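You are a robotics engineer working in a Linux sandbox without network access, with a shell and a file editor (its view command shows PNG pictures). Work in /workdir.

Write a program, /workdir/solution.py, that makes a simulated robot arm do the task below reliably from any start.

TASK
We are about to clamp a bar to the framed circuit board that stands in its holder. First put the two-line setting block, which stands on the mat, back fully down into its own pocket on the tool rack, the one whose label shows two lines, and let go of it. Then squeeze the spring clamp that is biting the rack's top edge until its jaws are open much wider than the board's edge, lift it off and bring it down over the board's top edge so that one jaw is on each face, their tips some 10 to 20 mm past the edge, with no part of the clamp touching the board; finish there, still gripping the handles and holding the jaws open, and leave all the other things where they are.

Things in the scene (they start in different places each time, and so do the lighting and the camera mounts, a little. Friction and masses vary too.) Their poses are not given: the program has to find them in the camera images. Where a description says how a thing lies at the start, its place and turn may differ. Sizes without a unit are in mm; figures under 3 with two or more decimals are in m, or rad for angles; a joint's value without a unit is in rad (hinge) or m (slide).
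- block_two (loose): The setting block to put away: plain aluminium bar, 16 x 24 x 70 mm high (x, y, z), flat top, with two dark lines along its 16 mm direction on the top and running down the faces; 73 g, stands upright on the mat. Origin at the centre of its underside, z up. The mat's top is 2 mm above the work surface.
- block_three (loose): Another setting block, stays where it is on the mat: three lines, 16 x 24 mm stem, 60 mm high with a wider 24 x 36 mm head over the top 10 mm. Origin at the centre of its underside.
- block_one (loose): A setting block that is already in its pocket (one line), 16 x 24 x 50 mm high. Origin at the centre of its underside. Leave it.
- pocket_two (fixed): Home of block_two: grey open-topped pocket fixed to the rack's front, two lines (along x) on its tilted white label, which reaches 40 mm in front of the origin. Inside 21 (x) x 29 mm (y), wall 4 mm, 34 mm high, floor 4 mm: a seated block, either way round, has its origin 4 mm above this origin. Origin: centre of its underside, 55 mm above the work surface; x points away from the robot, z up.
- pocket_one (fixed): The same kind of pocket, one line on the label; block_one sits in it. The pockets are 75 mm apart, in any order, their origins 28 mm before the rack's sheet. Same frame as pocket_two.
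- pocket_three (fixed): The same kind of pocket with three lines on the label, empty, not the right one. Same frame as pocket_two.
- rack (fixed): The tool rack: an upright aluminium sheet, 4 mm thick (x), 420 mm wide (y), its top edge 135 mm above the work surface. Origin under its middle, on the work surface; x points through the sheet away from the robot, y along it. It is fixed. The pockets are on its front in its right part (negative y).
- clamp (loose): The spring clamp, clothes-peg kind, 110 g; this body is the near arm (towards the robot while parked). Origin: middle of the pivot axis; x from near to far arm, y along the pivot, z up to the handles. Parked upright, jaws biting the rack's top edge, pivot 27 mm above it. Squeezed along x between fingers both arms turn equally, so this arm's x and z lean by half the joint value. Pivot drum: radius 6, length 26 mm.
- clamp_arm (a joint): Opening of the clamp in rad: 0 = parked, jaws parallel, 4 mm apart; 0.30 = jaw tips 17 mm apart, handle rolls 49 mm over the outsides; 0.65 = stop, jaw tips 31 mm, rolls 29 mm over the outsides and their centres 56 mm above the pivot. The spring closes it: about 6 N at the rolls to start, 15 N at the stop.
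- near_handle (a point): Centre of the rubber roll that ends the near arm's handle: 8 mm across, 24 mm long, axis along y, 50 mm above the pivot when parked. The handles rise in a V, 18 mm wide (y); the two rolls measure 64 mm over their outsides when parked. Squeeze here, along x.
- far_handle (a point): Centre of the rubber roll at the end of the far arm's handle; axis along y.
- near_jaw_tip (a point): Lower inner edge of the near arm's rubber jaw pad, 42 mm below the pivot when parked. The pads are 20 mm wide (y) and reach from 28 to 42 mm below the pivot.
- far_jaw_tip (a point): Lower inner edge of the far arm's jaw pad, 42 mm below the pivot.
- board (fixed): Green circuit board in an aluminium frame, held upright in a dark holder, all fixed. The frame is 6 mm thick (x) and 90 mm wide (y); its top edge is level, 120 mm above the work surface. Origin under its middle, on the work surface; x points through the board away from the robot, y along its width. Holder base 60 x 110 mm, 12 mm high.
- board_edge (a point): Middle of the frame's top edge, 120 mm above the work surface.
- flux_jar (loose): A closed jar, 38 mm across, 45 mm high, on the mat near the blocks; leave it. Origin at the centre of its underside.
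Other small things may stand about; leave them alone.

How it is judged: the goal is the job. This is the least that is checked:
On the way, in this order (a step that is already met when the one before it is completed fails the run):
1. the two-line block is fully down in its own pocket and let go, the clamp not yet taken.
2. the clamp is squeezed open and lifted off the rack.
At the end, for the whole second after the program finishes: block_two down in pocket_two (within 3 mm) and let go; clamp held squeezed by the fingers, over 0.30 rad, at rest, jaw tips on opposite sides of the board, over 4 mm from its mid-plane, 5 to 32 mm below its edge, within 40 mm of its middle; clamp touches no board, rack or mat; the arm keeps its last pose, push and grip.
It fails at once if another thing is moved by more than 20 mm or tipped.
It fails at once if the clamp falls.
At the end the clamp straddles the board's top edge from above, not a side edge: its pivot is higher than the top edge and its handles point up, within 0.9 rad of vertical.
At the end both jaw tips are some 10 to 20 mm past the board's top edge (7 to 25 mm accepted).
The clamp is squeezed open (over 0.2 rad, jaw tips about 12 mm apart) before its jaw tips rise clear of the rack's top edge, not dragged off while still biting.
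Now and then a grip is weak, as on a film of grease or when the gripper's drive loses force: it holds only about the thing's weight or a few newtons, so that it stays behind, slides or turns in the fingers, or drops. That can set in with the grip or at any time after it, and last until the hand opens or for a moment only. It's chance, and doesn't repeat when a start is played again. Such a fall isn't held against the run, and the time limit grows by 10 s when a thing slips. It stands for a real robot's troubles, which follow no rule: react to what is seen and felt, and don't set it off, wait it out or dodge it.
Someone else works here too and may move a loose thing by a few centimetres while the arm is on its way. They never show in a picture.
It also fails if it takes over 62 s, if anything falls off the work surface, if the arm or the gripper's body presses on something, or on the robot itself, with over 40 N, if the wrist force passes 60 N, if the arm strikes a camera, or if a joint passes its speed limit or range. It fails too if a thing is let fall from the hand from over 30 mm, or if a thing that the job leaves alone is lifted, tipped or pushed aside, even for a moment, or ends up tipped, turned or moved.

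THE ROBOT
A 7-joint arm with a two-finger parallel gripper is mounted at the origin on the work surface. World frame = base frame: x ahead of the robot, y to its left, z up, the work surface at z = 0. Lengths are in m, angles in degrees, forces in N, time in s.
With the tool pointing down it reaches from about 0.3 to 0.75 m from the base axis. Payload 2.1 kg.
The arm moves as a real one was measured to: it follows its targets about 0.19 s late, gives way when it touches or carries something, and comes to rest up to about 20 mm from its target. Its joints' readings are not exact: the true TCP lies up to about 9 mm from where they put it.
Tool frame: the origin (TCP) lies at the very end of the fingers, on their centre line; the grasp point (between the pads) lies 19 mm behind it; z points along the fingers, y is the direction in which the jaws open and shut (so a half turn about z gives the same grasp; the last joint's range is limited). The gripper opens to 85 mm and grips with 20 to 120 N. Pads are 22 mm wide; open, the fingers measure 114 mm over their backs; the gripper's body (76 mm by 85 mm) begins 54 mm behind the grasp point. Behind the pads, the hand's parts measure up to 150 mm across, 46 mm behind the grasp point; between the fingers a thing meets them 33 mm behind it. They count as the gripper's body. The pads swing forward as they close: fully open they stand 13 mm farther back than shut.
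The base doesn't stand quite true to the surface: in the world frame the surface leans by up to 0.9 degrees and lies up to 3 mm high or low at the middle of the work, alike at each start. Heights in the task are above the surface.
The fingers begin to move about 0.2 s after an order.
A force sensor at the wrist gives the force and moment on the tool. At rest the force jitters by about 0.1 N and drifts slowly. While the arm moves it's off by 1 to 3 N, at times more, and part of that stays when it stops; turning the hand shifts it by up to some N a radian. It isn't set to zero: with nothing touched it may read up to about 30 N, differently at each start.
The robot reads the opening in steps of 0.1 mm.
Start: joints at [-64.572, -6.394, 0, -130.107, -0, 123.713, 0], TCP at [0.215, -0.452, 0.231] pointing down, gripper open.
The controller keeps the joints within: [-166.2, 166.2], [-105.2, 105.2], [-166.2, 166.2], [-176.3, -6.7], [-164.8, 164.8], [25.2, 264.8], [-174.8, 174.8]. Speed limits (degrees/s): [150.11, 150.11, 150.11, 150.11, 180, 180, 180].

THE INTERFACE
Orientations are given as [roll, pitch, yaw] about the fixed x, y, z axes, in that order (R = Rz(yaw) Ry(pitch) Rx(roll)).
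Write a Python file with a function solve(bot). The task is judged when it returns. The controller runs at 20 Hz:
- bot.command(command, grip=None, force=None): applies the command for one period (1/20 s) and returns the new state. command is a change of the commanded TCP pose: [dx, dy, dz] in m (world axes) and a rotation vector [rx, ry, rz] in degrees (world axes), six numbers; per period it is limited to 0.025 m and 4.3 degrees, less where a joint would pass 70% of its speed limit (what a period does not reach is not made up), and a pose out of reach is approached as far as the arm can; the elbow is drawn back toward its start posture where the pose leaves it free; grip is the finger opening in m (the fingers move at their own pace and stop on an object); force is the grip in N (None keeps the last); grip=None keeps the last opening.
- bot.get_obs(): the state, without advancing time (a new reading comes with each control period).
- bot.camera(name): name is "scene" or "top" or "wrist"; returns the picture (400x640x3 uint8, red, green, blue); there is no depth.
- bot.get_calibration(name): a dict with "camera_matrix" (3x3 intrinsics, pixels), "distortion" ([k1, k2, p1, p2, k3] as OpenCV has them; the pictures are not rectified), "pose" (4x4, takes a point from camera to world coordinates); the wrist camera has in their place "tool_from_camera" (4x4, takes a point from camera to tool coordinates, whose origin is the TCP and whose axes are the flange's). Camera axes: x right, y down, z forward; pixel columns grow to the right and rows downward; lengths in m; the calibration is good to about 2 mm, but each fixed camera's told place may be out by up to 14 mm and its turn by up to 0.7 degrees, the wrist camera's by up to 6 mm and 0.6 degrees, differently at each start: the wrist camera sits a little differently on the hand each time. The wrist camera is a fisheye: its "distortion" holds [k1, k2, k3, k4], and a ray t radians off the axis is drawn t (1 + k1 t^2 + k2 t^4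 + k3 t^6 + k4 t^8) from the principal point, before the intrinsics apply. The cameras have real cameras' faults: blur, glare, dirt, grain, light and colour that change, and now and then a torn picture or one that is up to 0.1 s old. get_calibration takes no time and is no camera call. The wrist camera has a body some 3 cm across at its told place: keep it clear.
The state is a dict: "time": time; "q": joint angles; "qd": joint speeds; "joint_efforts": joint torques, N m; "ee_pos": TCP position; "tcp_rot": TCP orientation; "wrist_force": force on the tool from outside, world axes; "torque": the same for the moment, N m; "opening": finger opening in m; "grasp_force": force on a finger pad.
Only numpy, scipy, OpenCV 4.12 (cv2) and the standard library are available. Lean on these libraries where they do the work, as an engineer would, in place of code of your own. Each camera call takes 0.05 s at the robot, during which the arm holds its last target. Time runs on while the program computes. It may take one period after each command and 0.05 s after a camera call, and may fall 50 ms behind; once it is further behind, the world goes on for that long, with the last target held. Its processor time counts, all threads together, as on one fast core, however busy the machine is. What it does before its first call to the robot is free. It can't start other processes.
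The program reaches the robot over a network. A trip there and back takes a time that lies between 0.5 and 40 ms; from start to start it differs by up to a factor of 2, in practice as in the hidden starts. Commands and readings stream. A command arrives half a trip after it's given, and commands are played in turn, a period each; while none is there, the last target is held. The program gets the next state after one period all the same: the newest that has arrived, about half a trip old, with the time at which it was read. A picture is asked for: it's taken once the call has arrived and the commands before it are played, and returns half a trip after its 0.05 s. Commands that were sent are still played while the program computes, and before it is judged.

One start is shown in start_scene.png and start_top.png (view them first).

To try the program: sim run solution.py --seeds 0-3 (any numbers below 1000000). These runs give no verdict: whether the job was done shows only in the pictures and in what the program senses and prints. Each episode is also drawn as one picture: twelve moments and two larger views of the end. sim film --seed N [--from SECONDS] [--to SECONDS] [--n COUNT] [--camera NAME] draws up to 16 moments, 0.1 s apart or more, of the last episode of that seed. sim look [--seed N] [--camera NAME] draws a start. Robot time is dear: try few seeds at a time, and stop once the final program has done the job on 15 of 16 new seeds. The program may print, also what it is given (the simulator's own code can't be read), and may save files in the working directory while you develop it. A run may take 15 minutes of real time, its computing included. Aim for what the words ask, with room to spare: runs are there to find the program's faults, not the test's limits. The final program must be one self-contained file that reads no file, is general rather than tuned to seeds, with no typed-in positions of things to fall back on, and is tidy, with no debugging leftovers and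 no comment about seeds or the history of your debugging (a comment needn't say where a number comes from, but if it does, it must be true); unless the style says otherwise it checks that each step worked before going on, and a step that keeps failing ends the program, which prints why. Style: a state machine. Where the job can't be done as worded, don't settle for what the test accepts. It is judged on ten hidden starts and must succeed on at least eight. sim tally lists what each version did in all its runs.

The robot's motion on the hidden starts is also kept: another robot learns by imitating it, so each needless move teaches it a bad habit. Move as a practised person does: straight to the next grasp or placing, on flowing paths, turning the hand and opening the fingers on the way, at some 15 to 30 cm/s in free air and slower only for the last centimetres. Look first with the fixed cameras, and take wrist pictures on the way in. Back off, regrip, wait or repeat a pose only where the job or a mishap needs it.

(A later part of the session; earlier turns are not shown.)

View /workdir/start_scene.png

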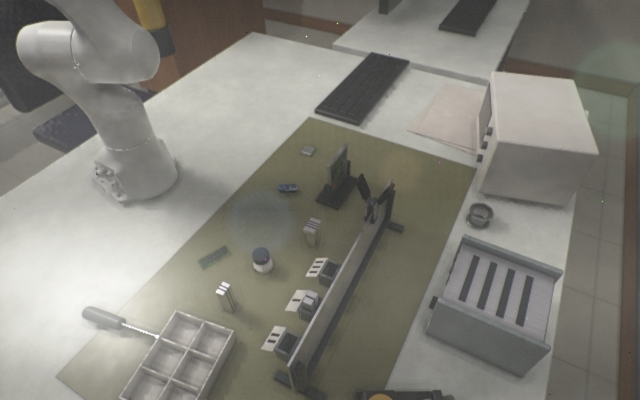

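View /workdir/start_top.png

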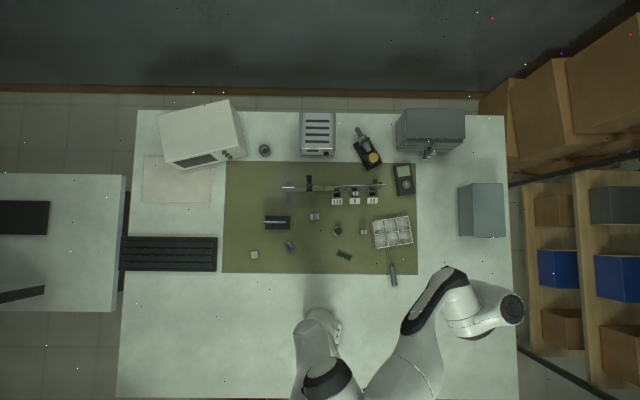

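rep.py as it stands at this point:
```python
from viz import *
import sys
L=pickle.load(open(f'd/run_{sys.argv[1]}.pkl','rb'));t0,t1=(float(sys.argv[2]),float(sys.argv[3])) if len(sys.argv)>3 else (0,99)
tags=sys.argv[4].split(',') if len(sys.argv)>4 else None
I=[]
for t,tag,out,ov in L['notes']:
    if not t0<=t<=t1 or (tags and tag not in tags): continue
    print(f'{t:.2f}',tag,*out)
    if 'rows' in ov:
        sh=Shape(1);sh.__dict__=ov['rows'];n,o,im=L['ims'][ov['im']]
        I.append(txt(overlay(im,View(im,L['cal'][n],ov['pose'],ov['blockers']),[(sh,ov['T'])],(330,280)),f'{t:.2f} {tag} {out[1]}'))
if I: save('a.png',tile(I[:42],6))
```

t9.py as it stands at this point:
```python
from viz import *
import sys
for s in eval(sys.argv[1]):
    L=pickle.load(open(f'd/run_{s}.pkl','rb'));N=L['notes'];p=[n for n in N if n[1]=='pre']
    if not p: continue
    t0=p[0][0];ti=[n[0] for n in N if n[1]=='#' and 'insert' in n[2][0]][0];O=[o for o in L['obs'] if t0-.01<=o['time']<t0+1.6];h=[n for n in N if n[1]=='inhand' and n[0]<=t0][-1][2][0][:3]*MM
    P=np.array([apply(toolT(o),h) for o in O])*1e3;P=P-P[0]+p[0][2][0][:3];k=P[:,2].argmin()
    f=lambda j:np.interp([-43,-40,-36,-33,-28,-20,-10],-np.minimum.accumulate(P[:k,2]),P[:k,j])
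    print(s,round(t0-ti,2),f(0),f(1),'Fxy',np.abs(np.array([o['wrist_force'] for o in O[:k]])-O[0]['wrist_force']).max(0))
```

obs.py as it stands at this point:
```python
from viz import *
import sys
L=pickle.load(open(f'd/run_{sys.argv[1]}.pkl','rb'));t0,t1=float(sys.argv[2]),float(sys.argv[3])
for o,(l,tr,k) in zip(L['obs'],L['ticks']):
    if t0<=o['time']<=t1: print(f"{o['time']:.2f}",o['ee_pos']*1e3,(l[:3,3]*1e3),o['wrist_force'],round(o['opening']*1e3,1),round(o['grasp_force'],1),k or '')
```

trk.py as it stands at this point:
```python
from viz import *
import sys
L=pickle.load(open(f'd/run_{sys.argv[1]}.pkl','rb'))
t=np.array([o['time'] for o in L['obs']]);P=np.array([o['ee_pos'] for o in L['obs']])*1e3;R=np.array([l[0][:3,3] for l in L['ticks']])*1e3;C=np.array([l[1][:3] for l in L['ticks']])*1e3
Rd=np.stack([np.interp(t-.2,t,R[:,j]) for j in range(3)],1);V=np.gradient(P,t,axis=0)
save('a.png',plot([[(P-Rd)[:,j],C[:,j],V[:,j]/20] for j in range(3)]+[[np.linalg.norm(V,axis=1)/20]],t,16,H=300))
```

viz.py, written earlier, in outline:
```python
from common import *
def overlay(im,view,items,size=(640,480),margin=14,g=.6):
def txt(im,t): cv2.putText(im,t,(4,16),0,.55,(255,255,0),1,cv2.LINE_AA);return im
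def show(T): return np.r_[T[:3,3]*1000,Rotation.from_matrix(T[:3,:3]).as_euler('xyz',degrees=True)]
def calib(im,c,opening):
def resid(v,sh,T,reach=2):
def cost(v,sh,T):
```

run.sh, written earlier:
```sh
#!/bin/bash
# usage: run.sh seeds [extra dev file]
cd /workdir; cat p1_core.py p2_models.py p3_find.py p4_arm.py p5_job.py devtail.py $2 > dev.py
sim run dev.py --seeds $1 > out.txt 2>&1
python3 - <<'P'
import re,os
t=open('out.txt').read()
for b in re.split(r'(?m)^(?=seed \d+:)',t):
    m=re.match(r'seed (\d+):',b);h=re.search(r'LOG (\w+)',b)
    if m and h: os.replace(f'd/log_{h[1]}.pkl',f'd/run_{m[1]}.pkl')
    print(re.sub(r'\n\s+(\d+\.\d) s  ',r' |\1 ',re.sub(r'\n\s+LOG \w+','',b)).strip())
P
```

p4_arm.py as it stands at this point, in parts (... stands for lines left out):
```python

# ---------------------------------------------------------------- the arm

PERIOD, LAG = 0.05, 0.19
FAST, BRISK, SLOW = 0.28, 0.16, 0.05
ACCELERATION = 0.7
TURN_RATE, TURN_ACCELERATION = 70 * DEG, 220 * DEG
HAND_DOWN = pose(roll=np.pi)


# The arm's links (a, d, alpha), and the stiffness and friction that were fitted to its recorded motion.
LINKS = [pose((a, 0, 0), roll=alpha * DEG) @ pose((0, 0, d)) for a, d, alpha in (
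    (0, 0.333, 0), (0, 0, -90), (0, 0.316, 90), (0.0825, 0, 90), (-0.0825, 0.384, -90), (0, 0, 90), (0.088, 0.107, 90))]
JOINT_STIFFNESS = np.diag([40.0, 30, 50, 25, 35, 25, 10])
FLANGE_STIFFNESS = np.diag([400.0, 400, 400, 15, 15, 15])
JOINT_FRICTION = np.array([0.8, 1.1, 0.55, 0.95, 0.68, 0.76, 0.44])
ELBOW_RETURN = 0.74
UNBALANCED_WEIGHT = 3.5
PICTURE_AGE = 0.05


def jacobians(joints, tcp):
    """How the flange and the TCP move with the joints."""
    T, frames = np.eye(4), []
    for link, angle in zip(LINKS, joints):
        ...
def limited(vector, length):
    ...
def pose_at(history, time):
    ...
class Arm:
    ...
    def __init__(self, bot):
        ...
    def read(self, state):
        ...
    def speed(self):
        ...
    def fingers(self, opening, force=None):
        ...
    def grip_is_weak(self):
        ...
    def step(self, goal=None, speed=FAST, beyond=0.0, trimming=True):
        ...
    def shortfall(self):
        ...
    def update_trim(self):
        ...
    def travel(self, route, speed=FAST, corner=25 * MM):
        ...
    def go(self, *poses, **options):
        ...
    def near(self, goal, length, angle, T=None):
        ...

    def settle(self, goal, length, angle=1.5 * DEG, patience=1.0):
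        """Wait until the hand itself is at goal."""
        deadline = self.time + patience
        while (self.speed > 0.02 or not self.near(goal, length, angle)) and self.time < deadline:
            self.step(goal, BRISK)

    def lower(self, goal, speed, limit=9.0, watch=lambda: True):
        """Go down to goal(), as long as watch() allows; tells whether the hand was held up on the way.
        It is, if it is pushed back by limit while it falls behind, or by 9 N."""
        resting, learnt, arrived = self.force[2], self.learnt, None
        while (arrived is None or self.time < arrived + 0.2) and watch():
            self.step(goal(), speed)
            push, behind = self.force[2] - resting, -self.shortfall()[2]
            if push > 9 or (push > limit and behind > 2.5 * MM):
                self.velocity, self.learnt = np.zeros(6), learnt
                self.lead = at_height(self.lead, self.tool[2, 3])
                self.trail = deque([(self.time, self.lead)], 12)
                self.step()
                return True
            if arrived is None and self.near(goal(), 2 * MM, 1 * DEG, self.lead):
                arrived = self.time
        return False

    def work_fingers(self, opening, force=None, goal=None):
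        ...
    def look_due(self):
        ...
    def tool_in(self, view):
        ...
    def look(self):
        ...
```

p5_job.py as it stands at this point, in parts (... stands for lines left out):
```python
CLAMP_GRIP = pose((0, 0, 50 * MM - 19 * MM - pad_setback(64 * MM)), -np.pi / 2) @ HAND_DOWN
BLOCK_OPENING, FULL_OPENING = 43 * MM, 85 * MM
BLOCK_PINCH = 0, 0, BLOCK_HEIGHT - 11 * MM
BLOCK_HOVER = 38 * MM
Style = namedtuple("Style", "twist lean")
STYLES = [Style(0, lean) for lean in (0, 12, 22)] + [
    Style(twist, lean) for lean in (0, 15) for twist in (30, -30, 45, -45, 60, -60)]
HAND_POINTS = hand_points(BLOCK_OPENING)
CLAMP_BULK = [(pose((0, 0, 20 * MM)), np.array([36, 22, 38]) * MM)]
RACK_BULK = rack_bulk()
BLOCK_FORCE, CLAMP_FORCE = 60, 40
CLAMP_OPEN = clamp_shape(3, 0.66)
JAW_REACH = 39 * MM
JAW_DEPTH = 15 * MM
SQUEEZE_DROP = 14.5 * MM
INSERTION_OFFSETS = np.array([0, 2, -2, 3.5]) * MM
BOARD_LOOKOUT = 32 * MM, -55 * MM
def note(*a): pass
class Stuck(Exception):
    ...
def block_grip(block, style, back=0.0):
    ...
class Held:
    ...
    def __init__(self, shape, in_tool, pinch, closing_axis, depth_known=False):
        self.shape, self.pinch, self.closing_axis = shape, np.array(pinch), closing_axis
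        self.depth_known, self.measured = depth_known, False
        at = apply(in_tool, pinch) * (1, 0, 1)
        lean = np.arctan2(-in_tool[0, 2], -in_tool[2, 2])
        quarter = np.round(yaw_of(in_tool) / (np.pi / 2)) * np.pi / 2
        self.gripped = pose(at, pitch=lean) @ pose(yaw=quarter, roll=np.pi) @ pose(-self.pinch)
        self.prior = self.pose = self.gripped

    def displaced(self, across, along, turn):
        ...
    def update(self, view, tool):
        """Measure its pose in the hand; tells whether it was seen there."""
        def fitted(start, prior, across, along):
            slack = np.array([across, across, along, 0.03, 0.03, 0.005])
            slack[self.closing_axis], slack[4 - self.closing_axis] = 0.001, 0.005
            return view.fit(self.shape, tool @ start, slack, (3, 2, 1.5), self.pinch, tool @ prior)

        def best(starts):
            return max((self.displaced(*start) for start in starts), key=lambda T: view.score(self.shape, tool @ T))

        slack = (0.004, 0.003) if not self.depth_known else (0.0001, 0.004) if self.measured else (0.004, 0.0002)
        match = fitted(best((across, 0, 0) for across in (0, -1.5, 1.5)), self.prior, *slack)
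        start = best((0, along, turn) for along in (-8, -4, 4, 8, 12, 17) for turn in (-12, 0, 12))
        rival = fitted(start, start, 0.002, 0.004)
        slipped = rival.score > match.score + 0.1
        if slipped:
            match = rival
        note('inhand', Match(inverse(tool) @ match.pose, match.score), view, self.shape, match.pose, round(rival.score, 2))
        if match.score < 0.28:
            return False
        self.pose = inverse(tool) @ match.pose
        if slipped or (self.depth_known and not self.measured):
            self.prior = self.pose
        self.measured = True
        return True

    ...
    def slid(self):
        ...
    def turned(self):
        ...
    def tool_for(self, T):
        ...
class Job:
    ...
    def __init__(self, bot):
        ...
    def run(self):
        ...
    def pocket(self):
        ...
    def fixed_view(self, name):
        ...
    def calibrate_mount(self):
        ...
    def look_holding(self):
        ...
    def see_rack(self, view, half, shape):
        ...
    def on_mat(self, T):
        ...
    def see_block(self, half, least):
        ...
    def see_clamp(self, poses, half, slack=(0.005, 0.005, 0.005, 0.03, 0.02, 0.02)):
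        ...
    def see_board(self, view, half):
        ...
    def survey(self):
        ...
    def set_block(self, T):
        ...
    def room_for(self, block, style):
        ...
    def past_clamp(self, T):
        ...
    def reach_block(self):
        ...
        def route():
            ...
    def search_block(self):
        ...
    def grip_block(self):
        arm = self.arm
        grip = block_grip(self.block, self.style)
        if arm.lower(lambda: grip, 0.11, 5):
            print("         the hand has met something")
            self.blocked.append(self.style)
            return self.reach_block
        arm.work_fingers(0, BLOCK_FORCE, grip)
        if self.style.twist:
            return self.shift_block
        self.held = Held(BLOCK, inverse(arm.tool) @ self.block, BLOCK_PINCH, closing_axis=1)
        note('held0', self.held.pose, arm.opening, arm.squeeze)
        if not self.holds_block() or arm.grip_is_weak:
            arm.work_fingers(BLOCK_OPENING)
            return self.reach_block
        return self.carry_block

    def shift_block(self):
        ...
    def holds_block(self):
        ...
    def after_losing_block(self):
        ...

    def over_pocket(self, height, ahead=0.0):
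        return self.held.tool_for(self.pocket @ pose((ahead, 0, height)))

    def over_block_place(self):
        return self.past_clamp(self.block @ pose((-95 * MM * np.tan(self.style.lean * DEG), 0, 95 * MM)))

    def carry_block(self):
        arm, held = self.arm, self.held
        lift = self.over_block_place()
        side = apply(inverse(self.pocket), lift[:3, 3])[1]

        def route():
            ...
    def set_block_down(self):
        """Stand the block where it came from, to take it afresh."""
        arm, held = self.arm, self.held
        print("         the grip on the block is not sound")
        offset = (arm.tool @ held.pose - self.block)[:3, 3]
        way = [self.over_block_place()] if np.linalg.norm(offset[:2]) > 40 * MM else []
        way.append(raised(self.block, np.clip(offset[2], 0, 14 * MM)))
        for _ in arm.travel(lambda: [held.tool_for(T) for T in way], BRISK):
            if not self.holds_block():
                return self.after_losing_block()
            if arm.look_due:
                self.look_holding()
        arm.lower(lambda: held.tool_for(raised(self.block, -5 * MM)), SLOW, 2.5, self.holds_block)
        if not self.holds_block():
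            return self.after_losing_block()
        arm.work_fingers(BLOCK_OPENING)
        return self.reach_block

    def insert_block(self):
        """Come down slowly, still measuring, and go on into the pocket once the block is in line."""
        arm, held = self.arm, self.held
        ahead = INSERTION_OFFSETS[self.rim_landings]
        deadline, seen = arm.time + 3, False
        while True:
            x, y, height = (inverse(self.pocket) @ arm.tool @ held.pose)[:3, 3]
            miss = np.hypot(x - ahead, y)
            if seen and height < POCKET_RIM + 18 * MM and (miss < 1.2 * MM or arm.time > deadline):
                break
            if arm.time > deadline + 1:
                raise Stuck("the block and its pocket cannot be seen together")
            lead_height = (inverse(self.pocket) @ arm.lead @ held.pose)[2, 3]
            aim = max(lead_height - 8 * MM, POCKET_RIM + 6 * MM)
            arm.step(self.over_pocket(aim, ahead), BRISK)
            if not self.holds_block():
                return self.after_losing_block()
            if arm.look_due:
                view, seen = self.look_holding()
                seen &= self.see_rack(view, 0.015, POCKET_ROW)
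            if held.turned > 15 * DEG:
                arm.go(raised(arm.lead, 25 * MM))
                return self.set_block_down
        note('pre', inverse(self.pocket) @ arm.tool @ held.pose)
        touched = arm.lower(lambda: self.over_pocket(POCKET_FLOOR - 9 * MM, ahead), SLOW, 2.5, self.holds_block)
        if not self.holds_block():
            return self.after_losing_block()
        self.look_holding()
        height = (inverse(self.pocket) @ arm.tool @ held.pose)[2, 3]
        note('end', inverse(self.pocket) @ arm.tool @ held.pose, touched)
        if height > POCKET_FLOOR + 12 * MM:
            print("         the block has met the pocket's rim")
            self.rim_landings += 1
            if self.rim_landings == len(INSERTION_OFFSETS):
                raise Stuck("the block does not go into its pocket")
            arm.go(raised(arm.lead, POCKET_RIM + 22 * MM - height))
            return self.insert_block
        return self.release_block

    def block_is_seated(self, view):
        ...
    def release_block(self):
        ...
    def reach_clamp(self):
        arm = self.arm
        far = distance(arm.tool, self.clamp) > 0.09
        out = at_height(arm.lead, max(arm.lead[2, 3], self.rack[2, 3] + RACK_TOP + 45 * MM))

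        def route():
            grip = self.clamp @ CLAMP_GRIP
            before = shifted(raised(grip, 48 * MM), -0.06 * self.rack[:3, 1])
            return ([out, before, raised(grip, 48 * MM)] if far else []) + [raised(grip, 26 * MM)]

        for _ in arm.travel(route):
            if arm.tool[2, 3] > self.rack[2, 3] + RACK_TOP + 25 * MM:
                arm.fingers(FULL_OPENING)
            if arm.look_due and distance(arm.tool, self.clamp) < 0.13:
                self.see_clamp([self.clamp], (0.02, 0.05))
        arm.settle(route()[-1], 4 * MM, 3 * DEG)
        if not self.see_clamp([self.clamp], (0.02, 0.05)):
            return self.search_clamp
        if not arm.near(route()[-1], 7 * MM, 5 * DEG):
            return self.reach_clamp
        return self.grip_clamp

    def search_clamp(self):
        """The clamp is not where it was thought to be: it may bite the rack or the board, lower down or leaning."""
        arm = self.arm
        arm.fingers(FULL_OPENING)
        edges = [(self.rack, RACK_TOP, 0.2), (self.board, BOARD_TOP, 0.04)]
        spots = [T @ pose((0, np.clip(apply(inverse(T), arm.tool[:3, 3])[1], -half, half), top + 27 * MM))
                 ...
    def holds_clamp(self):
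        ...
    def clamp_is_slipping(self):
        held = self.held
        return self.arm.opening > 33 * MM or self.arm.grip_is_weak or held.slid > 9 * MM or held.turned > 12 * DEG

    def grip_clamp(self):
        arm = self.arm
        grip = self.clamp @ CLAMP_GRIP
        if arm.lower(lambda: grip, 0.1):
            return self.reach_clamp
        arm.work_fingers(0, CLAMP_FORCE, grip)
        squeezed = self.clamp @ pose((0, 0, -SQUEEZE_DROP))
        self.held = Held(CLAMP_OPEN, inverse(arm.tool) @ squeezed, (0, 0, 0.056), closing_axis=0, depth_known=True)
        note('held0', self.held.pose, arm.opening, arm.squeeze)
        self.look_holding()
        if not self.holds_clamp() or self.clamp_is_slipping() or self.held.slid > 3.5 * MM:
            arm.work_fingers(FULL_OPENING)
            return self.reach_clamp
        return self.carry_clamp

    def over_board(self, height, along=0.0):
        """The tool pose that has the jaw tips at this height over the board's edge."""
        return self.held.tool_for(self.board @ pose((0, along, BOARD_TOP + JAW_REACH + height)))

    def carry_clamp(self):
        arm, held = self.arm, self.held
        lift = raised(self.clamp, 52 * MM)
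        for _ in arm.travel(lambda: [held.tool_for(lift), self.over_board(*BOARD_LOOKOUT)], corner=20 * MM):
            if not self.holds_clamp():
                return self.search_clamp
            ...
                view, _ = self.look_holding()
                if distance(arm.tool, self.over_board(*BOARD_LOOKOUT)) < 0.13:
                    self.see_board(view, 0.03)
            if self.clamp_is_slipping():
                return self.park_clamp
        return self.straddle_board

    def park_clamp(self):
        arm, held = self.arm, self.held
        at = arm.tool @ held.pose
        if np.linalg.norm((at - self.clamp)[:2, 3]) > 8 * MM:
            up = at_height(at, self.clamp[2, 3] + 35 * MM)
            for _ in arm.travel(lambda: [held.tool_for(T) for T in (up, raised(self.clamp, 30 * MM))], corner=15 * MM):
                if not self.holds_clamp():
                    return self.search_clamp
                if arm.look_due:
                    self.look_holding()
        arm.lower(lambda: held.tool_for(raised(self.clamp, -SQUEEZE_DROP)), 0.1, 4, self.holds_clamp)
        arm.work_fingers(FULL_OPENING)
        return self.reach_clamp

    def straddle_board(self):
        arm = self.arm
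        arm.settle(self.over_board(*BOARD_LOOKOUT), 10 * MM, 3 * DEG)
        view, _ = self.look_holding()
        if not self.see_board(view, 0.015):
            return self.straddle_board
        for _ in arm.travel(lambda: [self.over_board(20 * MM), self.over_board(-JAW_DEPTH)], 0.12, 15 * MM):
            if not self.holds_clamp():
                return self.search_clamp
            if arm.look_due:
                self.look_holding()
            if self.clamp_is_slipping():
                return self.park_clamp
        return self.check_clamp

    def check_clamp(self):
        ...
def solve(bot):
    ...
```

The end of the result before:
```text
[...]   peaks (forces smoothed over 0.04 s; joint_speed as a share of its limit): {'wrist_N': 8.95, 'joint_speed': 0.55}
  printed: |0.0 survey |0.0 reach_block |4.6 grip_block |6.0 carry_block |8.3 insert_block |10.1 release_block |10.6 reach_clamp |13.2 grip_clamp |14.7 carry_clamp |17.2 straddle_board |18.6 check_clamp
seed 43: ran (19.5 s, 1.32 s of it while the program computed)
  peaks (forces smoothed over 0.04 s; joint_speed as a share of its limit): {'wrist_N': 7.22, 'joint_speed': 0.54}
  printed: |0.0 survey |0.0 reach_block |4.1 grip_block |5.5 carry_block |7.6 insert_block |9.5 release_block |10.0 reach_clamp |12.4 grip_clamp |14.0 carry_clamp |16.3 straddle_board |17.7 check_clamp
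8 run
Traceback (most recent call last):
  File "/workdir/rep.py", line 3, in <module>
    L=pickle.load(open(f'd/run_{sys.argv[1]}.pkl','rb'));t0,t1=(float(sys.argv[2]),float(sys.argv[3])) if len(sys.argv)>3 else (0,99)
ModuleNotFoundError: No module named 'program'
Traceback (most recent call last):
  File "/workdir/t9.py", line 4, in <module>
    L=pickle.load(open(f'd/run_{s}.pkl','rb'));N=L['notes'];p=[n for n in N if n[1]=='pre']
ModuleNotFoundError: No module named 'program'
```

```bash
cd /workdir; echo 'from collections import namedtuple
Style=namedtuple("Style","twist lean")' > program.py; python3 rep.py 35 0 12 room,held0,pre,end,seat; python3 t9.py "range(35,44)"; python3 obs.py 39 5.9 8.7 | cut -c1-100 | awk 'NR%2'; python3 rep.py 39 6 9 inhand;  python3 trk.py 41; sim film --seed 35 --from 3.5 --to 14.5 --n 16
```

View /workdir/a.png

```text
0.00 room Style(twist=0, lean=22) 8.767416292667223
2.95 room Style(twist=0, lean=22) 17.065791420719364
3.31 room Style(twist=0, lean=22) 14.958389962392765
3.66 room Style(twist=0, lean=22) 14.285545745097133
4.01 room Style(twist=0, lean=22) 14.98840969129606
4.47 room Style(twist=0, lean=22) 12.991296006247918
5.84 held0 [-23.44   0.    42.15 180.   -22.     0.  ] 0.022736 60.68569779396057
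8.96 pre [ 0.89 -0.39 44.08  0.25 -0.27  0.21]
10.11 end [ 3.24 -0.86  3.99 -0.23 -0.43 -0.06] True
10.66 seat [ 2.36 -0.96  0.06  0.17 -0.07  0.03] 0.71
35 0.9 [ 0.74  1.15  1.23  1.22  1.12  0.57 -0.3 ] [-0.75 -1.58 -0.88 -0.38  0.08  0.17 -0.09] Fxy [0.72 0.47 3.21]
36 0.71 [0.27 0.55 0.8  0.83 0.65 0.19 0.16] [ 0.   -0.28 -0.71 -0.96 -1.35 -1.76 -1.47] Fxy [1.39 0.75 3.66]
37 0.86 [ 0.6   0.34  0.29  0.34  0.37  0.11 -0.09] [-0.88 -1.24 -1.16 -0.97 -0.77 -0.82 -0.61] Fxy [0.95 1.33 3.37]
38 0.65 [1.42 1.28 0.96 0.75 0.52 0.34 0.2 ] [-0.58 -0.62 -0.6  -0.58 -0.61 -0.92 -1.23] Fxy [0.66 0.57 1.03]
39 1.06 [0.81 1.09 0.84 0.59 0.36 0.35 0.51] [-0.78 -0.33 -0.19 -0.19 -0.23 -0.44 -0.84] Fxy [0.77 0.56 4.86]
40 1.61 [ 0.87  0.87  0.71  0.17 -0.3  -0.19  0.4 ] [-0.53 -0.53 -0.65 -0.37 -0.18 -0.44 -0.74] Fxy [1.06 0.5  4.07]
41 0.7 [1.31 1.75 1.84 1.78 1.56 1.12 0.86] [-0.11 -0.23 -0.24 -0.21 -0.17 -0.36 -0.58] Fxy [0.84 0.52 2.02]
42 0.6 [-1.63 -1.63 -1.64 -1.58 -1.45 -1.08 -0.71] [-0.76 -0.8  -0.67 -0.49 -0.2  -0.09 -0.41] Fxy [0.86 0.69 0.49]
43 0.61 [1.81 1.95 1.77 1.55 1.12 0.51 0.3 ] [-0.38 -0.34 -0.27 -0.23 -0.36 -0.79 -0.74] Fxy [0.69 0.75 3.16]
5.90 [437.71 130.17  47.21] [437.25 130.3   46.97] [-10.64   7.4   10.7 ] 22.9 59.9 
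6.00 [438.31 130.07  48.06] [437.25 130.3   46.94] [-7.47  8.22 -3.16] 22.9 59.2 
6.15 [437.95 130.55  47.82] [437.26 130.35  52.16] [-7.87  8.17 -3.42] 23.2 46.3 
6.25 [437.78 131.23  48.56] [437.23 130.46  64.39] [-8.11  8.13 -3.84] 23.5 20.8 
6.35 [437.16 131.76  52.9 ] [437.16 130.63  83.61] [-8.08  7.72 -4.37] 23.7 20.4 
6.50 [436.82 131.76  70.54] [437.12 130.73  99.33] [-7.91  7.75 -3.44] 23.7 20.4 
6.60 [437.79 131.41  84.76] [437.11 130.74 108.06] [-8.24  8.22 -3.26] 23.7 20.4 
6.70 [438.56 130.9   97.14] [437.14 130.68 109.78] [-8.25  8.21 -2.55] 23.7 20.4 
6.85 [440.26 130.63 109.04] [437.2  130.55 104.51] [-8.05  8.36 -2.18] 23.7 20.4 
6.95 [439.89 130.6  108.79] [437.29 130.37  92.24] [-7.69  8.35 -2.82] 23.7 20.4 
7.05 [438.4  130.47 103.7 ] [437.39 130.17  76.79] [-7.74  8.07 -2.59] 23.7 20.4 
7.21 [436.92 129.63  86.65] [437.46 130.03  66.2 ] [-8.2   7.98 -4.35] 23.7 20.4 
7.31 [435.81 129.43  76.23] [437.51 129.95  60.27] [-7.73  7.93 -3.41] 23.7 20.4 
7.41 [435.81 129.36  67.91] [437.53 129.9   56.92] [-7.76  8.54 -3.81] 23.7 20.4 
7.56 [436.29 129.62  58.15] [437.53 129.88  55.09] [-8.23  7.99 -3.38] 23.7 20.4 
7.66 [436.71 130.13  54.59] [437.52 129.86  52.19] [-8.01  8.4  -3.99] 23.7 20.4 
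7.76 [437.53 130.34  52.69] [437.52 129.85  48.  ] [-7.98  8.47 -3.15] 23.7 20.4 
7.86 [437.97 130.18  50.46] [437.52 129.85  45.64] [-8.03  8.34 -3.5 ] 23.7 20.4 
7.96 [437.81 130.06  48.48] [437.52 129.85  44.31] [-7.75  7.89 -3.69] 23.7 20.4 
8.06 [437.9  130.1   47.07] [437.52 129.85  43.56] [-8.09  7.8  -0.87] 23.7 20.2 
8.16 [438.4  129.98  46.75] [437.52 129.84  43.14] [-8.29  7.97 -0.91] 23.7 20.5 
8.26 [438.66 129.93  46.62] [437.52 129.84  46.75] [-8.33  8.08 -0.86] 23.7 20.3 {'grip': 0.04300000
8.36 [438.61 130.01  46.61] [437.52 129.84  46.75] [-7.98  8.1  -1.31] 23.7 20.3 
8.46 [438.62 130.    46.58] [437.52 129.84  46.75] [-8.02  8.3  -2.79] 29.6 0.0 
8.56 [438.55 130.05  46.52] [437.52 129.84  46.75] [-7.67  8.4  -2.28] 42.6 0.0 
8.66 [438.55 129.99  46.49] [437.52 129.84  46.75] [-7.93  8.28 -2.86] 43.0 0.0 
6.10 inhand [   0.05   -0.44   47.8  -179.94    0.52    0.01] 0.71 0.72
6.45 inhand [  0.23  -0.28  47.75 179.95   0.76  -0.02] 0.7 0.5
6.80 inhand [  0.1   -0.24  47.44 179.94   0.67  -0.01] 0.61 0.48
7.16 inhand [  0.12  -0.25  47.53 179.94   0.7   -0.01] 0.61 0.48
7.51 inhand [  0.22  -0.28  47.69 179.95   0.77  -0.02] 0.7 0.72
picture: /workdir/pics/part_1_35.png
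```

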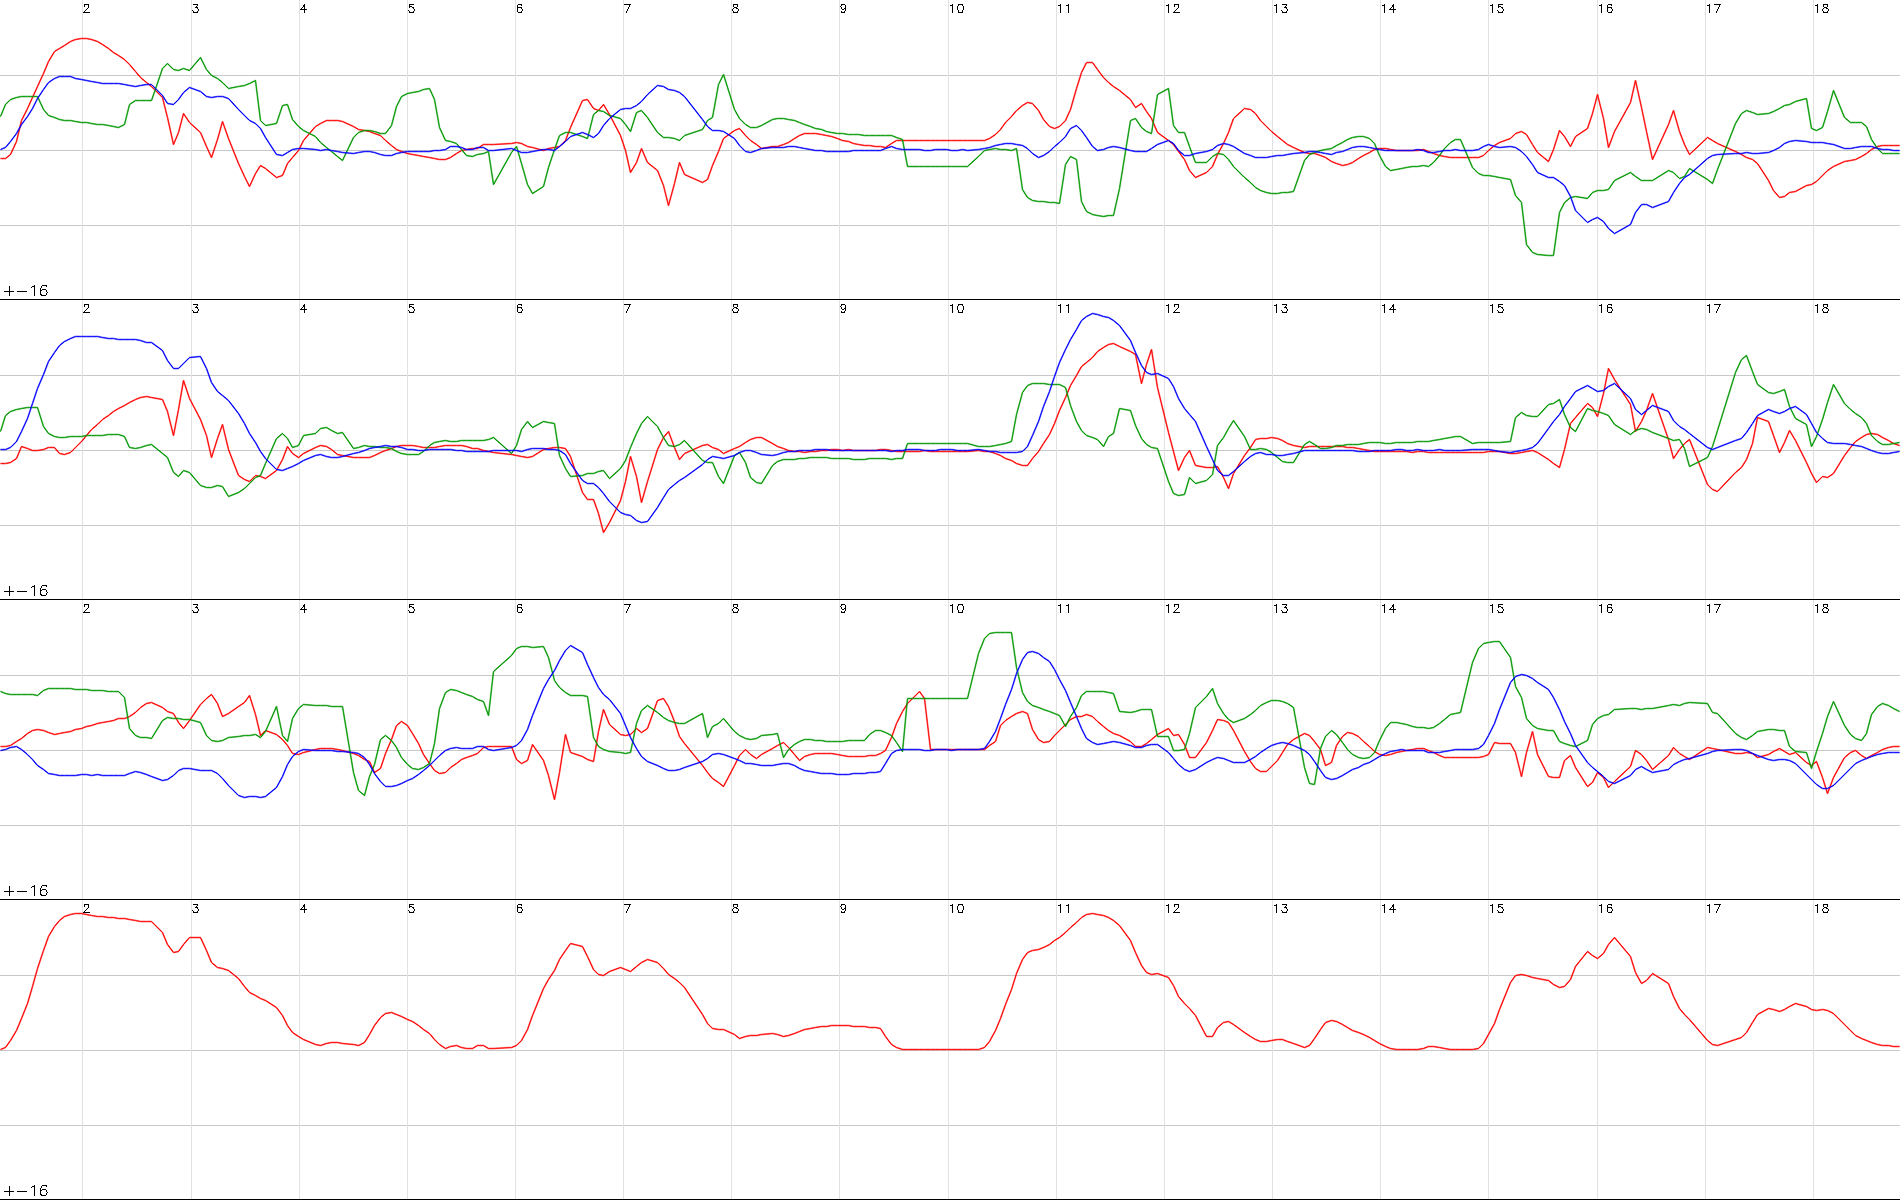

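```bash
cd /workdir; cat > t10.py <<'E'
from viz import *
A={'block':[],'clamp':[],'rack':[]}
for s in range(17,44):
    L=pickle.load(open(f'd/run_{s}.pkl','rb'));N=L['notes'];t=np.array([o['time'] for o in L['obs']]);M=[toolT(o) for o in L['obs']]
    for tag,end in(('block','grip_block'),('clamp','grip_clamp')):
        te=[n[0] for n in N if n[1]=='#' and end in n[2][0]]
        if not te: continue
        B=[n for n in N if n[1]==tag and n[0]<=te[0] and n[2][1]>.45];ref=B[-1][2][0][:3]
        for n in B[:-1]:
            k=np.searchsorted(t,n[0])-1;p=ref*MM+[0,0,.07*(tag=='block')];v=(apply(M[k]@inverse(M[k-1]),p)-p)/(t[k]-t[k-1]);e=(n[2][0][:3]-ref)*MM;v[2]=0
            if np.linalg.norm(v)>.08: A[tag].append((e@v/(v@v),np.linalg.norm(v),n[2][1]))
for k in('block','clamp'): a=np.array(A[k]);print(k,len(a),np.percentile(a[:,0]*1e3,[5,25,50,75,95]))
E
python3 t10.py; python3 rep.py 41 10 13.3 clamp,rack;python3 rep.py 41 0 5 survey,block,rack
```

View /workdir/pics/part_1_35.png

```text
block 53 [-21.79 -12.21  -8.61  -3.04  33.26]
clamp 48 [-14.09  -7.01   1.49   7.83  70.36]
11.63 clamp [630.22  87.89 160.46   0.22  -0.31   4.58] 0.52
11.98 clamp [621.76  69.37 162.5   -1.31  -0.57   4.73] 0.58
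12.34 clamp [622.65  70.27 163.67  -1.25  -1.02   4.83] 0.62
12.69 clamp [622.28  71.02 163.49  -1.52  -0.97   4.65] 0.66
13.24 clamp [621.72  70.96 164.09  -1.36  -0.89   4.62] 0.72
0.00 survey [620.59 -19.81   0.     0.     0.     4.56] 0.7 [477.   -46.67   1.8    0.03  -0.08  39.77] 0.5 [440. 285.   0.   0.   0. -12.] 0.43 [612.17  85.86 162.     0.     0.     4.56] 0.64 [ 9.63 -6.88 -6.87]
2.68 block [ 485.52 -101.76    2.12    0.      0.    -36.14] -0.01
3.04 block [484.18 -74.24   2.4   -0.11  -0.03  41.14] 0.72
3.39 block [484.74 -74.51   1.15  -0.14   0.02  40.03] 0.71
3.74 block [487.8  -72.37   0.44  -0.34  -0.11  39.03] 0.8
4.10 block [488.2  -73.98   0.4   -0.39  -0.25  38.13] 0.77
4.45 block [487.42 -72.09   0.78  -0.38  -0.2   38.72] 0.8
```

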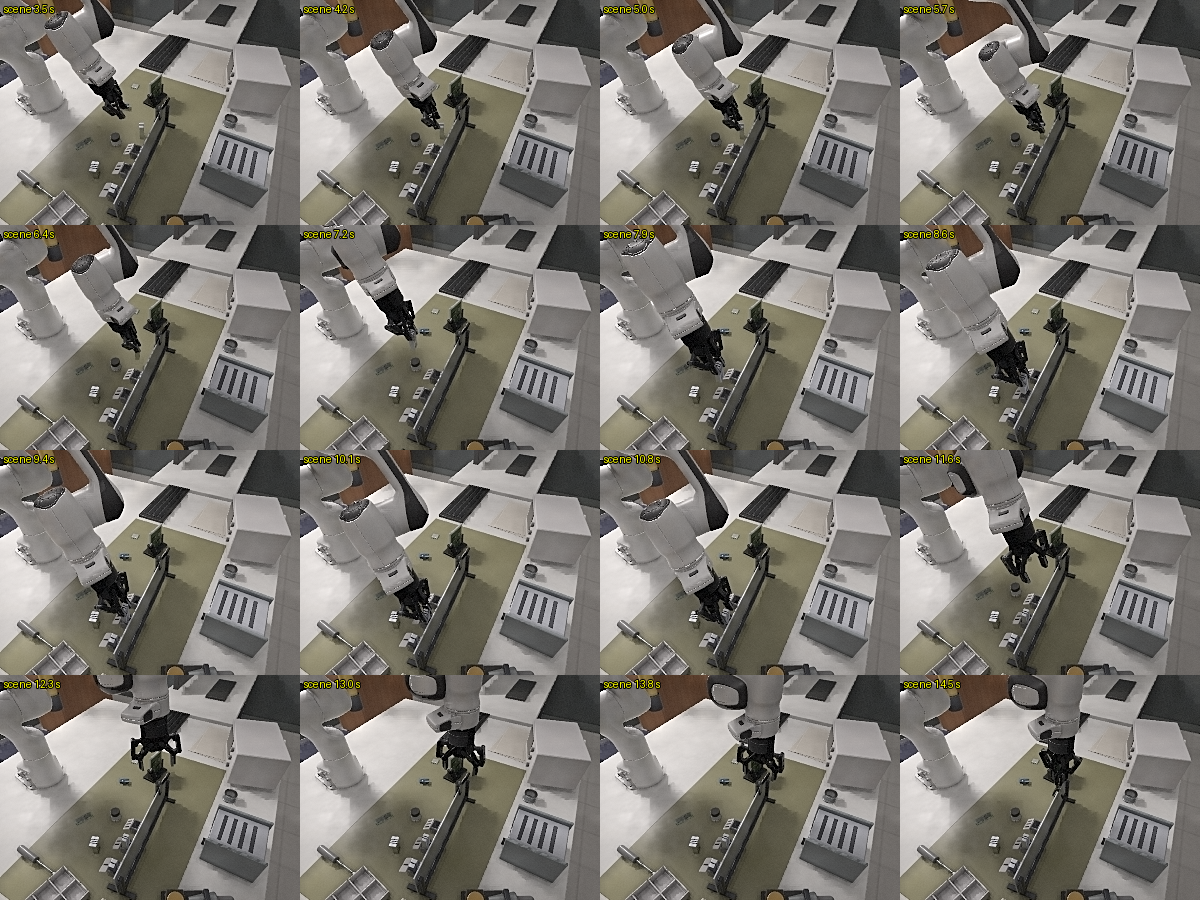

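```bash
cd /workdir; python3 - <<'E'
from viz import *
for s in range(17,44):
    N=pickle.load(open(f'd/run_{s}.pkl','rb'))['notes'];H=np.array([n[2][0] for n in N if n[1]=='inhand' and abs(n[2][0][5])>45]);h0=[n[2][0] for n in N if n[1]=='held0'][-1]
    sc=[(n[2][1],n[2][2]) for n in N if n[1]=='inhand' and abs(n[2][0][5])>45]
    g=lambda tag:min(n[2][1] for n in N if n[1]==tag)
    print(s,(H[0]-h0)[:3],np.abs(H-H[0]).max(0)[:3],np.min(sc,0)[0],np.max(np.diff(sc)).round(2),'board',[n[2][1] for n in N if n[1]=='board'][-1],'clamp',[n[2][1] for n in N if n[1]=='clamp'][-1],'block',[n[2][1] for n in N if n[1]=='block'][-1],'seat',g('seat'),'mount',g('mount'),[x for x in [n for n in N if n[1]=='survey'][0][2] if np.isscalar(x)])
E
python3 - <<'E'
s=open('/workdir/p4_arm.py').read()
s=s.replace("70 * DEG, 220","62 * DEG, 220").replace("PICTURE_AGE = 0.05","PICTURE_AGE = 0.045")
s=s.replace('''    def lower(''','''    def stop(self):
        """Break off the move, and hold the hand at the height where it is."""
        self.velocity[:] = self.surge[:] = 0
        self.lead = at_height(self.lead, self.tool[2, 3])
        self.trail = deque([(self.time, self.lead)], 12)

    def lower(''')
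s=s.replace('''                self.velocity, self.learnt = np.zeros(6), learnt
                self.lead = at_height(self.lead, self.tool[2, 3])
                self.trail = deque([(self.time, self.lead)], 12)
''','''                self.learnt = learnt
                self.stop()
''')
open('/workdir/p4_arm.py','w').write(s)
s=open('/workdir/p5_job.py').read()
s=s.replace('''            lead_height = (inverse(self.pocket) @ arm.lead @ held.pose)[2, 3]
            aim = max(lead_height - 8 * MM, POCKET_RIM + 6 * MM)
            arm.step(self.over_pocket(aim, ahead), BRISK)
''','''            arm.step(sinking_to(POCKET_RIM + 6 * MM), BRISK)
''').replace('''        deadline, seen = arm.time + 3, False
''','''        deadline, seen = arm.time + 3, False

        def sinking_to(lowest):
            lead_height = (inverse(self.pocket) @ arm.lead @ held.pose)[2, 3]
            return self.over_pocket(max(lead_height - 9 * MM, lowest), ahead)

''').replace("lambda: self.over_pocket(POCKET_FLOOR - 9 * MM, ahead), SLOW","lambda: sinking_to(POCKET_FLOOR - 9 * MM), SLOW")
s=s.replace('''        print("         the grip on the block is not sound")
''','''        print("         the grip on the block is not sound")
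        arm.stop()
''')
s=s.replace("if arm.look_due and distance(arm.tool, self.clamp) < 0.13:","if arm.look_due and distance(arm.tool, self.clamp) < 0.13 and arm.speed < 0.2:")
s=s.replace('''            self.prior = self.pose
        self.measured = True''','''            self.prior = self.pose
        self.measured = True''')
a=s.index('    def park_clamp');b=s.index('    def straddle_board')
s=s[:a]+'''    def park_clamp(self):
        """Put the clamp back where it came from, to take it afresh."""
        arm, held = self.arm, self.held
        print("         the grip on the clamp is not sound")
        arm.stop()
        parked = raised(self.clamp, -SQUEEZE_DROP)
        over = raised(self.clamp, 32 * MM)
        at = arm.lead @ held.pose
        if np.linalg.norm((at - parked)[:2, 3]) > 6 * MM:
            way = at_height(at, max(over[2, 3], self.rack[2, 3] + PIVOT_PARKED + 32 * MM)), over
            for _ in arm.travel(lambda: [held.tool_for(T) for T in way], corner=12 * MM):
                if not self.holds_clamp():
                    return self.search_clamp
                if arm.look_due and arm.opening < 33 * MM:
                    self.look_holding()
            arm.settle(held.tool_for(over), 3 * MM, patience=0.5)
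        arm.lower(lambda: held.tool_for(parked), 0.1, 4, self.holds_clamp)
        if self.holds_clamp() and (arm.tool @ held.pose - parked)[2, 3] > 12 * MM:
            arm.go(held.tool_for(over))
            return self.park_clamp
        arm.work_fingers(FULL_OPENING)
        return self.reach_clamp

'''+s[b:]
s=s.replace("self.arm.opening > 33 * MM or self.arm.grip_is_weak or held.slid > 9 * MM or held.turned > 12 * DEG","self.arm.opening > 42 * MM or self.arm.grip_is_weak or held.slid > 5 * MM or held.turned > 6 * DEG")
open('/workdir/p5_job.py','w').write(s)
E
cat > f1.py <<'E'

# fault injection: block left behind at lift-off; weak clamp grip in mid carry
_step=Arm.step;DONE=set()
def _s(a,*x,**k):
    j=JOB[0];v=j.visits
    if 'carry_block' in v and 'a' not in DONE: DONE.add('a');a.order={'grip':.03,'force':None}
    if 'carry_clamp' in v and 'b' not in DONE and distance(a.tool,j.board)<.27 and a.speed>.1 and np.linalg.norm((a.tool-j.clamp)[:2,3])>.06: DONE.add('b');a.grip_force=200
    _step(a,*x,**k)
Arm.step=_s
E
cat > f2.py <<'E'

# fault injection: clamp left on the rack at lift-off, then let go on the board
_step=Arm.step;DONE=set()
def _s(a,*x,**k):
    j=JOB[0];v=j.visits
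    if 'carry_clamp' in v and 'a' not in DONE: DONE.add('a');a.order={'grip':.085,'force':None};j.holds_clamp=lambda:'search_clamp' in v and Job.holds_clamp(j)
    _step(a,*x,**k)
Arm.step=_s
_cc=Job.check_clamp
def check_clamp(j):
    if 'b' in DONE: return _cc(j)
    DONE.add('b');j.arm.go(raised(j.arm.lead,-.016),speed=.05);j.arm.work_fingers(.085);return j.search_clamp
Job.check_clamp=check_clamp
E
cat > f3.py <<'E'

# fault injection: block dropped in mid-air
_step=Arm.step;DONE=set()
def _s(a,*x,**k):
    j=JOB[0];v=j.visits
    if 'carry_block' in v and 'a' not in DONE and a.tool[2,3]>.09: DONE.add('a');a.order={'grip':.03,'force':None}
    _step(a,*x,**k)
Arm.step=_s
E
./run.sh 44 f1.py; ./run.sh 45 f2.py; ./run.sh 46-48 f3.py
```

```text
17 [ 0.16 -0.46 -0.  ] [0.06 0.07 0.44] 0.69 0.01 board 0.81 clamp 0.61 block 0.77 seat 0.85 mount 0.93 [0.76, np.float64(0.49), 0.5, np.float64(0.55)]
18 [-0.15 -0.26 -0.01] [0.08 0.05 0.12] 0.6 0.01 board 0.79 clamp 0.56 block 0.76 seat 0.81 mount 0.85 [0.76, np.float64(0.49), 0.42, np.float64(0.61)]
19 [ 0.04 -0.96 -0.01] [0.11 0.1  0.25] 0.6 0.01 board 0.82 clamp 0.62 block 0.77 seat 0.8 mount 0.9 [0.73, np.float64(0.61), 0.45, np.float64(0.51)]
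20 [ 0.05 -0.7  -0.01] [0.19 0.34 0.28] 0.52 0.03 board 0.85 clamp 0.64 block 0.73 seat 0.87 mount 0.93 [0.72, np.float64(0.35), 0.44, np.float64(0.59)]
21 [-0.8  -0.24 -0.  ] [0.11 0.07 0.1 ] 0.61 0.01 board 0.82 clamp 0.66 block 0.72 seat 0.69 mount 0.87 [0.58, np.float64(0.38), 0.35, np.float64(0.53)]
22 [-0.27 -0.39  0.  ] [0.14 0.13 0.23] 0.68 0.01 board 0.75 clamp 0.65 block 0.85 seat 0.85 mount 0.92 [0.7, np.float64(0.5), 0.47, np.float64(0.53)]
23 [-0.93 -0.5  -0.01] [0.11 0.09 0.09] 0.67 0.01 board 0.8 clamp 0.64 block 0.75 seat 0.65 mount 0.87 [0.68, np.float64(0.47), 0.46, np.float64(0.63)]
24 [-0.36 -0.6   0.  ] [0.15 0.11 0.17] 0.68 0.01 board 0.82 clamp 0.61 block 0.56 seat 0.73 mount 0.89 [0.75, np.float64(0.6), 0.45, np.float64(0.61)]
25 [-0.14 -0.87 -0.  ] [0.29 0.17 0.14] 0.68 0.02 board 0.81 clamp 0.62 block 0.75 seat 0.84 mount 0.92 [0.68, np.float64(0.54), 0.46, np.float64(0.43)]
26 [-0.68 -0.03  0.  ] [0.27 0.08 0.14] 0.58 0.01 board 0.75 clamp 0.59 block 0.74 seat 0.74 mount 0.9 [0.74, np.float64(0.44), 0.44, np.float64(0.55)]
27 [-0.68  0.16  0.  ] [0.17 0.07 0.29] 0.63 0.01 board 0.75 clamp 0.59 block 0.8 seat 0.81 mount 0.92 [0.76, np.float64(0.45), 0.43, np.float64(0.58)]
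28 [-1.1  -0.07  0.  ] [0.24 0.3  0.45] 0.29 0.05 board 0.61 clamp 0.52 block 0.68 seat 0.81 mount 0.87 [0.75, np.float64(0.53), 0.41, np.float64(0.65)]
29 [-0.55  0.03  0.  ] [0.2  0.08 0.58] 0.5 0.02 board 0.58 clamp 0.47 block 0.49 seat 0.72 mount 0.87 [0.76, np.float64(0.57), 0.42, np.float64(0.5)]
30 [-0.68 -0.11 -0.  ] [0.19 0.13 0.56] 0.5 0.02 board 0.71 clamp 0.58 block 0.59 seat 0.7 mount 0.88 [0.74, np.float64(0.58), 0.46, np.float64(0.49)]
31 [-0.45  0.29 -0.  ] [0.05 0.13 0.24] 0.5 0.0 board 0.79 clamp 0.53 block 0.63 seat 0.76 mount 0.92 [0.72, np.float64(0.46), 0.5, np.float64(0.61)]
32 [-0.39  0.03  0.01] [0.15 0.04 0.28] 0.62 0.0 board 0.8 clamp 0.64 block 0.74 seat 0.73 mount 0.86 [0.67, np.float64(0.6), 0.36, np.float64(0.6)]
33 [-1.25 -0.41  0.  ] [0.31 0.25 0.82] 0.65 0.0 board 0.71 clamp 0.59 block 0.71 seat 0.75 mount 0.87 [0.71, np.float64(0.45), 0.46, np.float64(0.62)]
34 [-0.4   0.24  0.01] [0.15 0.09 0.34] 0.64 0.02 board 0.77 clamp 0.57 block 0.82 seat 0.86 mount 0.93 [0.75, np.float64(0.5), 0.54, np.float64(0.61)]
35 [ 0.02 -0.23 -0.  ] [0.17 0.13 0.54] 0.56 0.04 board 0.8 clamp 0.56 block 0.69 seat 0.71 mount 0.9 [0.73, np.float64(0.45), 0.51, np.float64(0.48)]
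36 [-0.82 -0.   -0.  ] [0.22 0.08 0.22] 0.67 0.01 board 0.81 clamp 0.61 block 0.73 seat 0.75 mount 0.91 [0.74, np.float64(0.59), 0.45, np.float64(0.56)]
37 [-0.13 -0.7  -0.  ] [0.15 0.31 0.24] 0.69 0.01 board 0.82 clamp 0.62 block 0.84 seat 0.89 mount 0.93 [0.69, np.float64(0.55), 0.49, np.float64(0.58)]
38 [-0.5   0.05 -0.  ] [0.15 0.11 0.23] 0.6 0.02 board 0.82 clamp 0.62 block 0.74 seat 0.78 mount 0.91 [0.71, np.float64(0.57), 0.4, np.float64(0.59)]
39 [-0.67 -0.33 -0.01] [0.17 0.08 0.44] 0.68 0.01 board 0.81 clamp 0.62 block 0.76 seat 0.6 mount 0.9 [0.56, np.float64(0.39), 0.41, np.float64(0.55)]
40 [-1.18  0.68 -0.  ] [0.14 0.19 0.26] 0.62 0.07 board 0.83 clamp 0.66 block 0.74 seat 0.89 mount 0.93 [0.71, np.float64(0.51), 0.34, np.float64(0.55)]
41 [-1.27 -0.24 -0.  ] [0.26 0.17 0.82] 0.69 0.0 board 0.83 clamp 0.72 block 0.8 seat 0.8 mount 0.91 [0.7, np.float64(0.5), 0.43, np.float64(0.64)]
42 [-0.17  0.01  0.  ] [0.2  0.38 0.53] 0.56 0.06 board 0.81 clamp 0.58 block 0.8 seat 0.8 mount 0.9 [0.76, np.float64(0.52), 0.48, np.float64(0.54)]
43 [-0.35 -0.35 -0.  ] [0.15 0.09 0.28] 0.72 0.01 board 0.83 clamp 0.6 block 0.82 seat 0.68 mount 0.91 [0.65, np.float64(0.58), 0.36, np.float64(0.48)]

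seed 44: ran (40.11 s, 2.62 s of it while the program computed)
  peaks (forces smoothed over 0.04 s; joint_speed as a share of its limit): {'wrist_N': 5.32, 'joint_speed': 0.69}
  printed: |0.0 survey |0.0 reach_block |8.3 reach_block |9.4 search_block |11.4 reach_block |13.6 grip_block |15.0 carry_block
             the block has left the fingers |15.3 reach_block |16.2 grip_block |17.6 carry_block |19.8 insert_block |22.4 release_block |23.0 reach_clamp |25.4 grip_clamp |27.0 carry_clamp |28.8 park_clamp
             the grip on the clamp is not sound |32.3 reach_clamp |33.2 grip_clamp |34.8 carry_clamp |37.0 straddle_board |38.5 check_clamp
seed 44 drawn, picture: /workdir/pics/film_67_44.png
1 run

seed 45: ran (18.42 s, 1.37 s of it while the program computed)
  peaks (forces smoothed over 0.04 s; joint_speed as a share of its limit): {'wrist_N': 7.47, 'joint_speed': 0.47}
  printed: |0.0 survey |0.0 reach_block |4.8 grip_block |6.1 carry_block |8.2 insert_block |10.1 release_block |10.7 reach_clamp |13.1 grip_clamp |14.6 carry_clamp |14.7 search_clamp
    Stopped: the clamp is neither on the rack nor on the board
seed 45 drawn, picture: /workdir/pics/film_68_45.png
1 run

seed 46: ran (11.67 s, 1.22 s of it while the program computed)
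  peaks (forces smoothed over 0.04 s; joint_speed as a share of its limit): {'wrist_N': 2.65, 'joint_speed': 0.26}
  printed: |0.0 survey |0.0 reach_block |4.1 grip_block |5.4 carry_block
             the block has left the fingers |6.4 reach_block |8.1 search_block
    Stopped: the block is nowhere to be seen standing
seed 47: ran (14.86 s, 1.72 s of it while the program computed)
  peaks (forces smoothed over 0.04 s; joint_speed as a share of its limit): {'wrist_N': 2.35, 'joint_speed': 0.6}
  printed: |0.0 survey |0.0 reach_block |5.4 grip_block |6.8 carry_block |7.1 set_block_down
             the grip on the block is not sound |8.3 reach_block |9.3 grip_block |10.7 carry_block
             the block has left the fingers |12.0 search_block
    Stopped: the block is nowhere to be seen standing
seed 48: ran (33.13 s, 2.67 s of it while the program computed)
  peaks (forces smoothed over 0.04 s; joint_speed as a share of its limit): {'wrist_N': 25.87, 'joint_speed': 0.5}; upsets: ['block_two was moved 16 mm at 2.9 s']
  printed: |0.0 survey |0.0 reach_block |5.2 grip_block |6.6 carry_block
             the block has left the fingers |7.4 reach_block |9.3 grip_block |10.7 carry_block |11.1 set_block_down
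             the grip on the block is not sound |12.1 reach_block |13.4 grip_block |14.8 carry_block |15.1 set_block_down
             the grip on the block is not sound |15.8 reach_block |16.6 grip_block |18.0 carry_block |20.5 insert_block |22.7 release_block |23.2 reach_clamp |25.6 grip_clamp |27.1 carry_clamp |29.6 straddle_board |31.3 check_clamp
seed 46 drawn, picture: /workdir/pics/film_71_46.png
seed 47 drawn, picture: /workdir/pics/film_71_47.png
seed 48 drawn, picture: /workdir/pics/film_71_48.png
3 run
```

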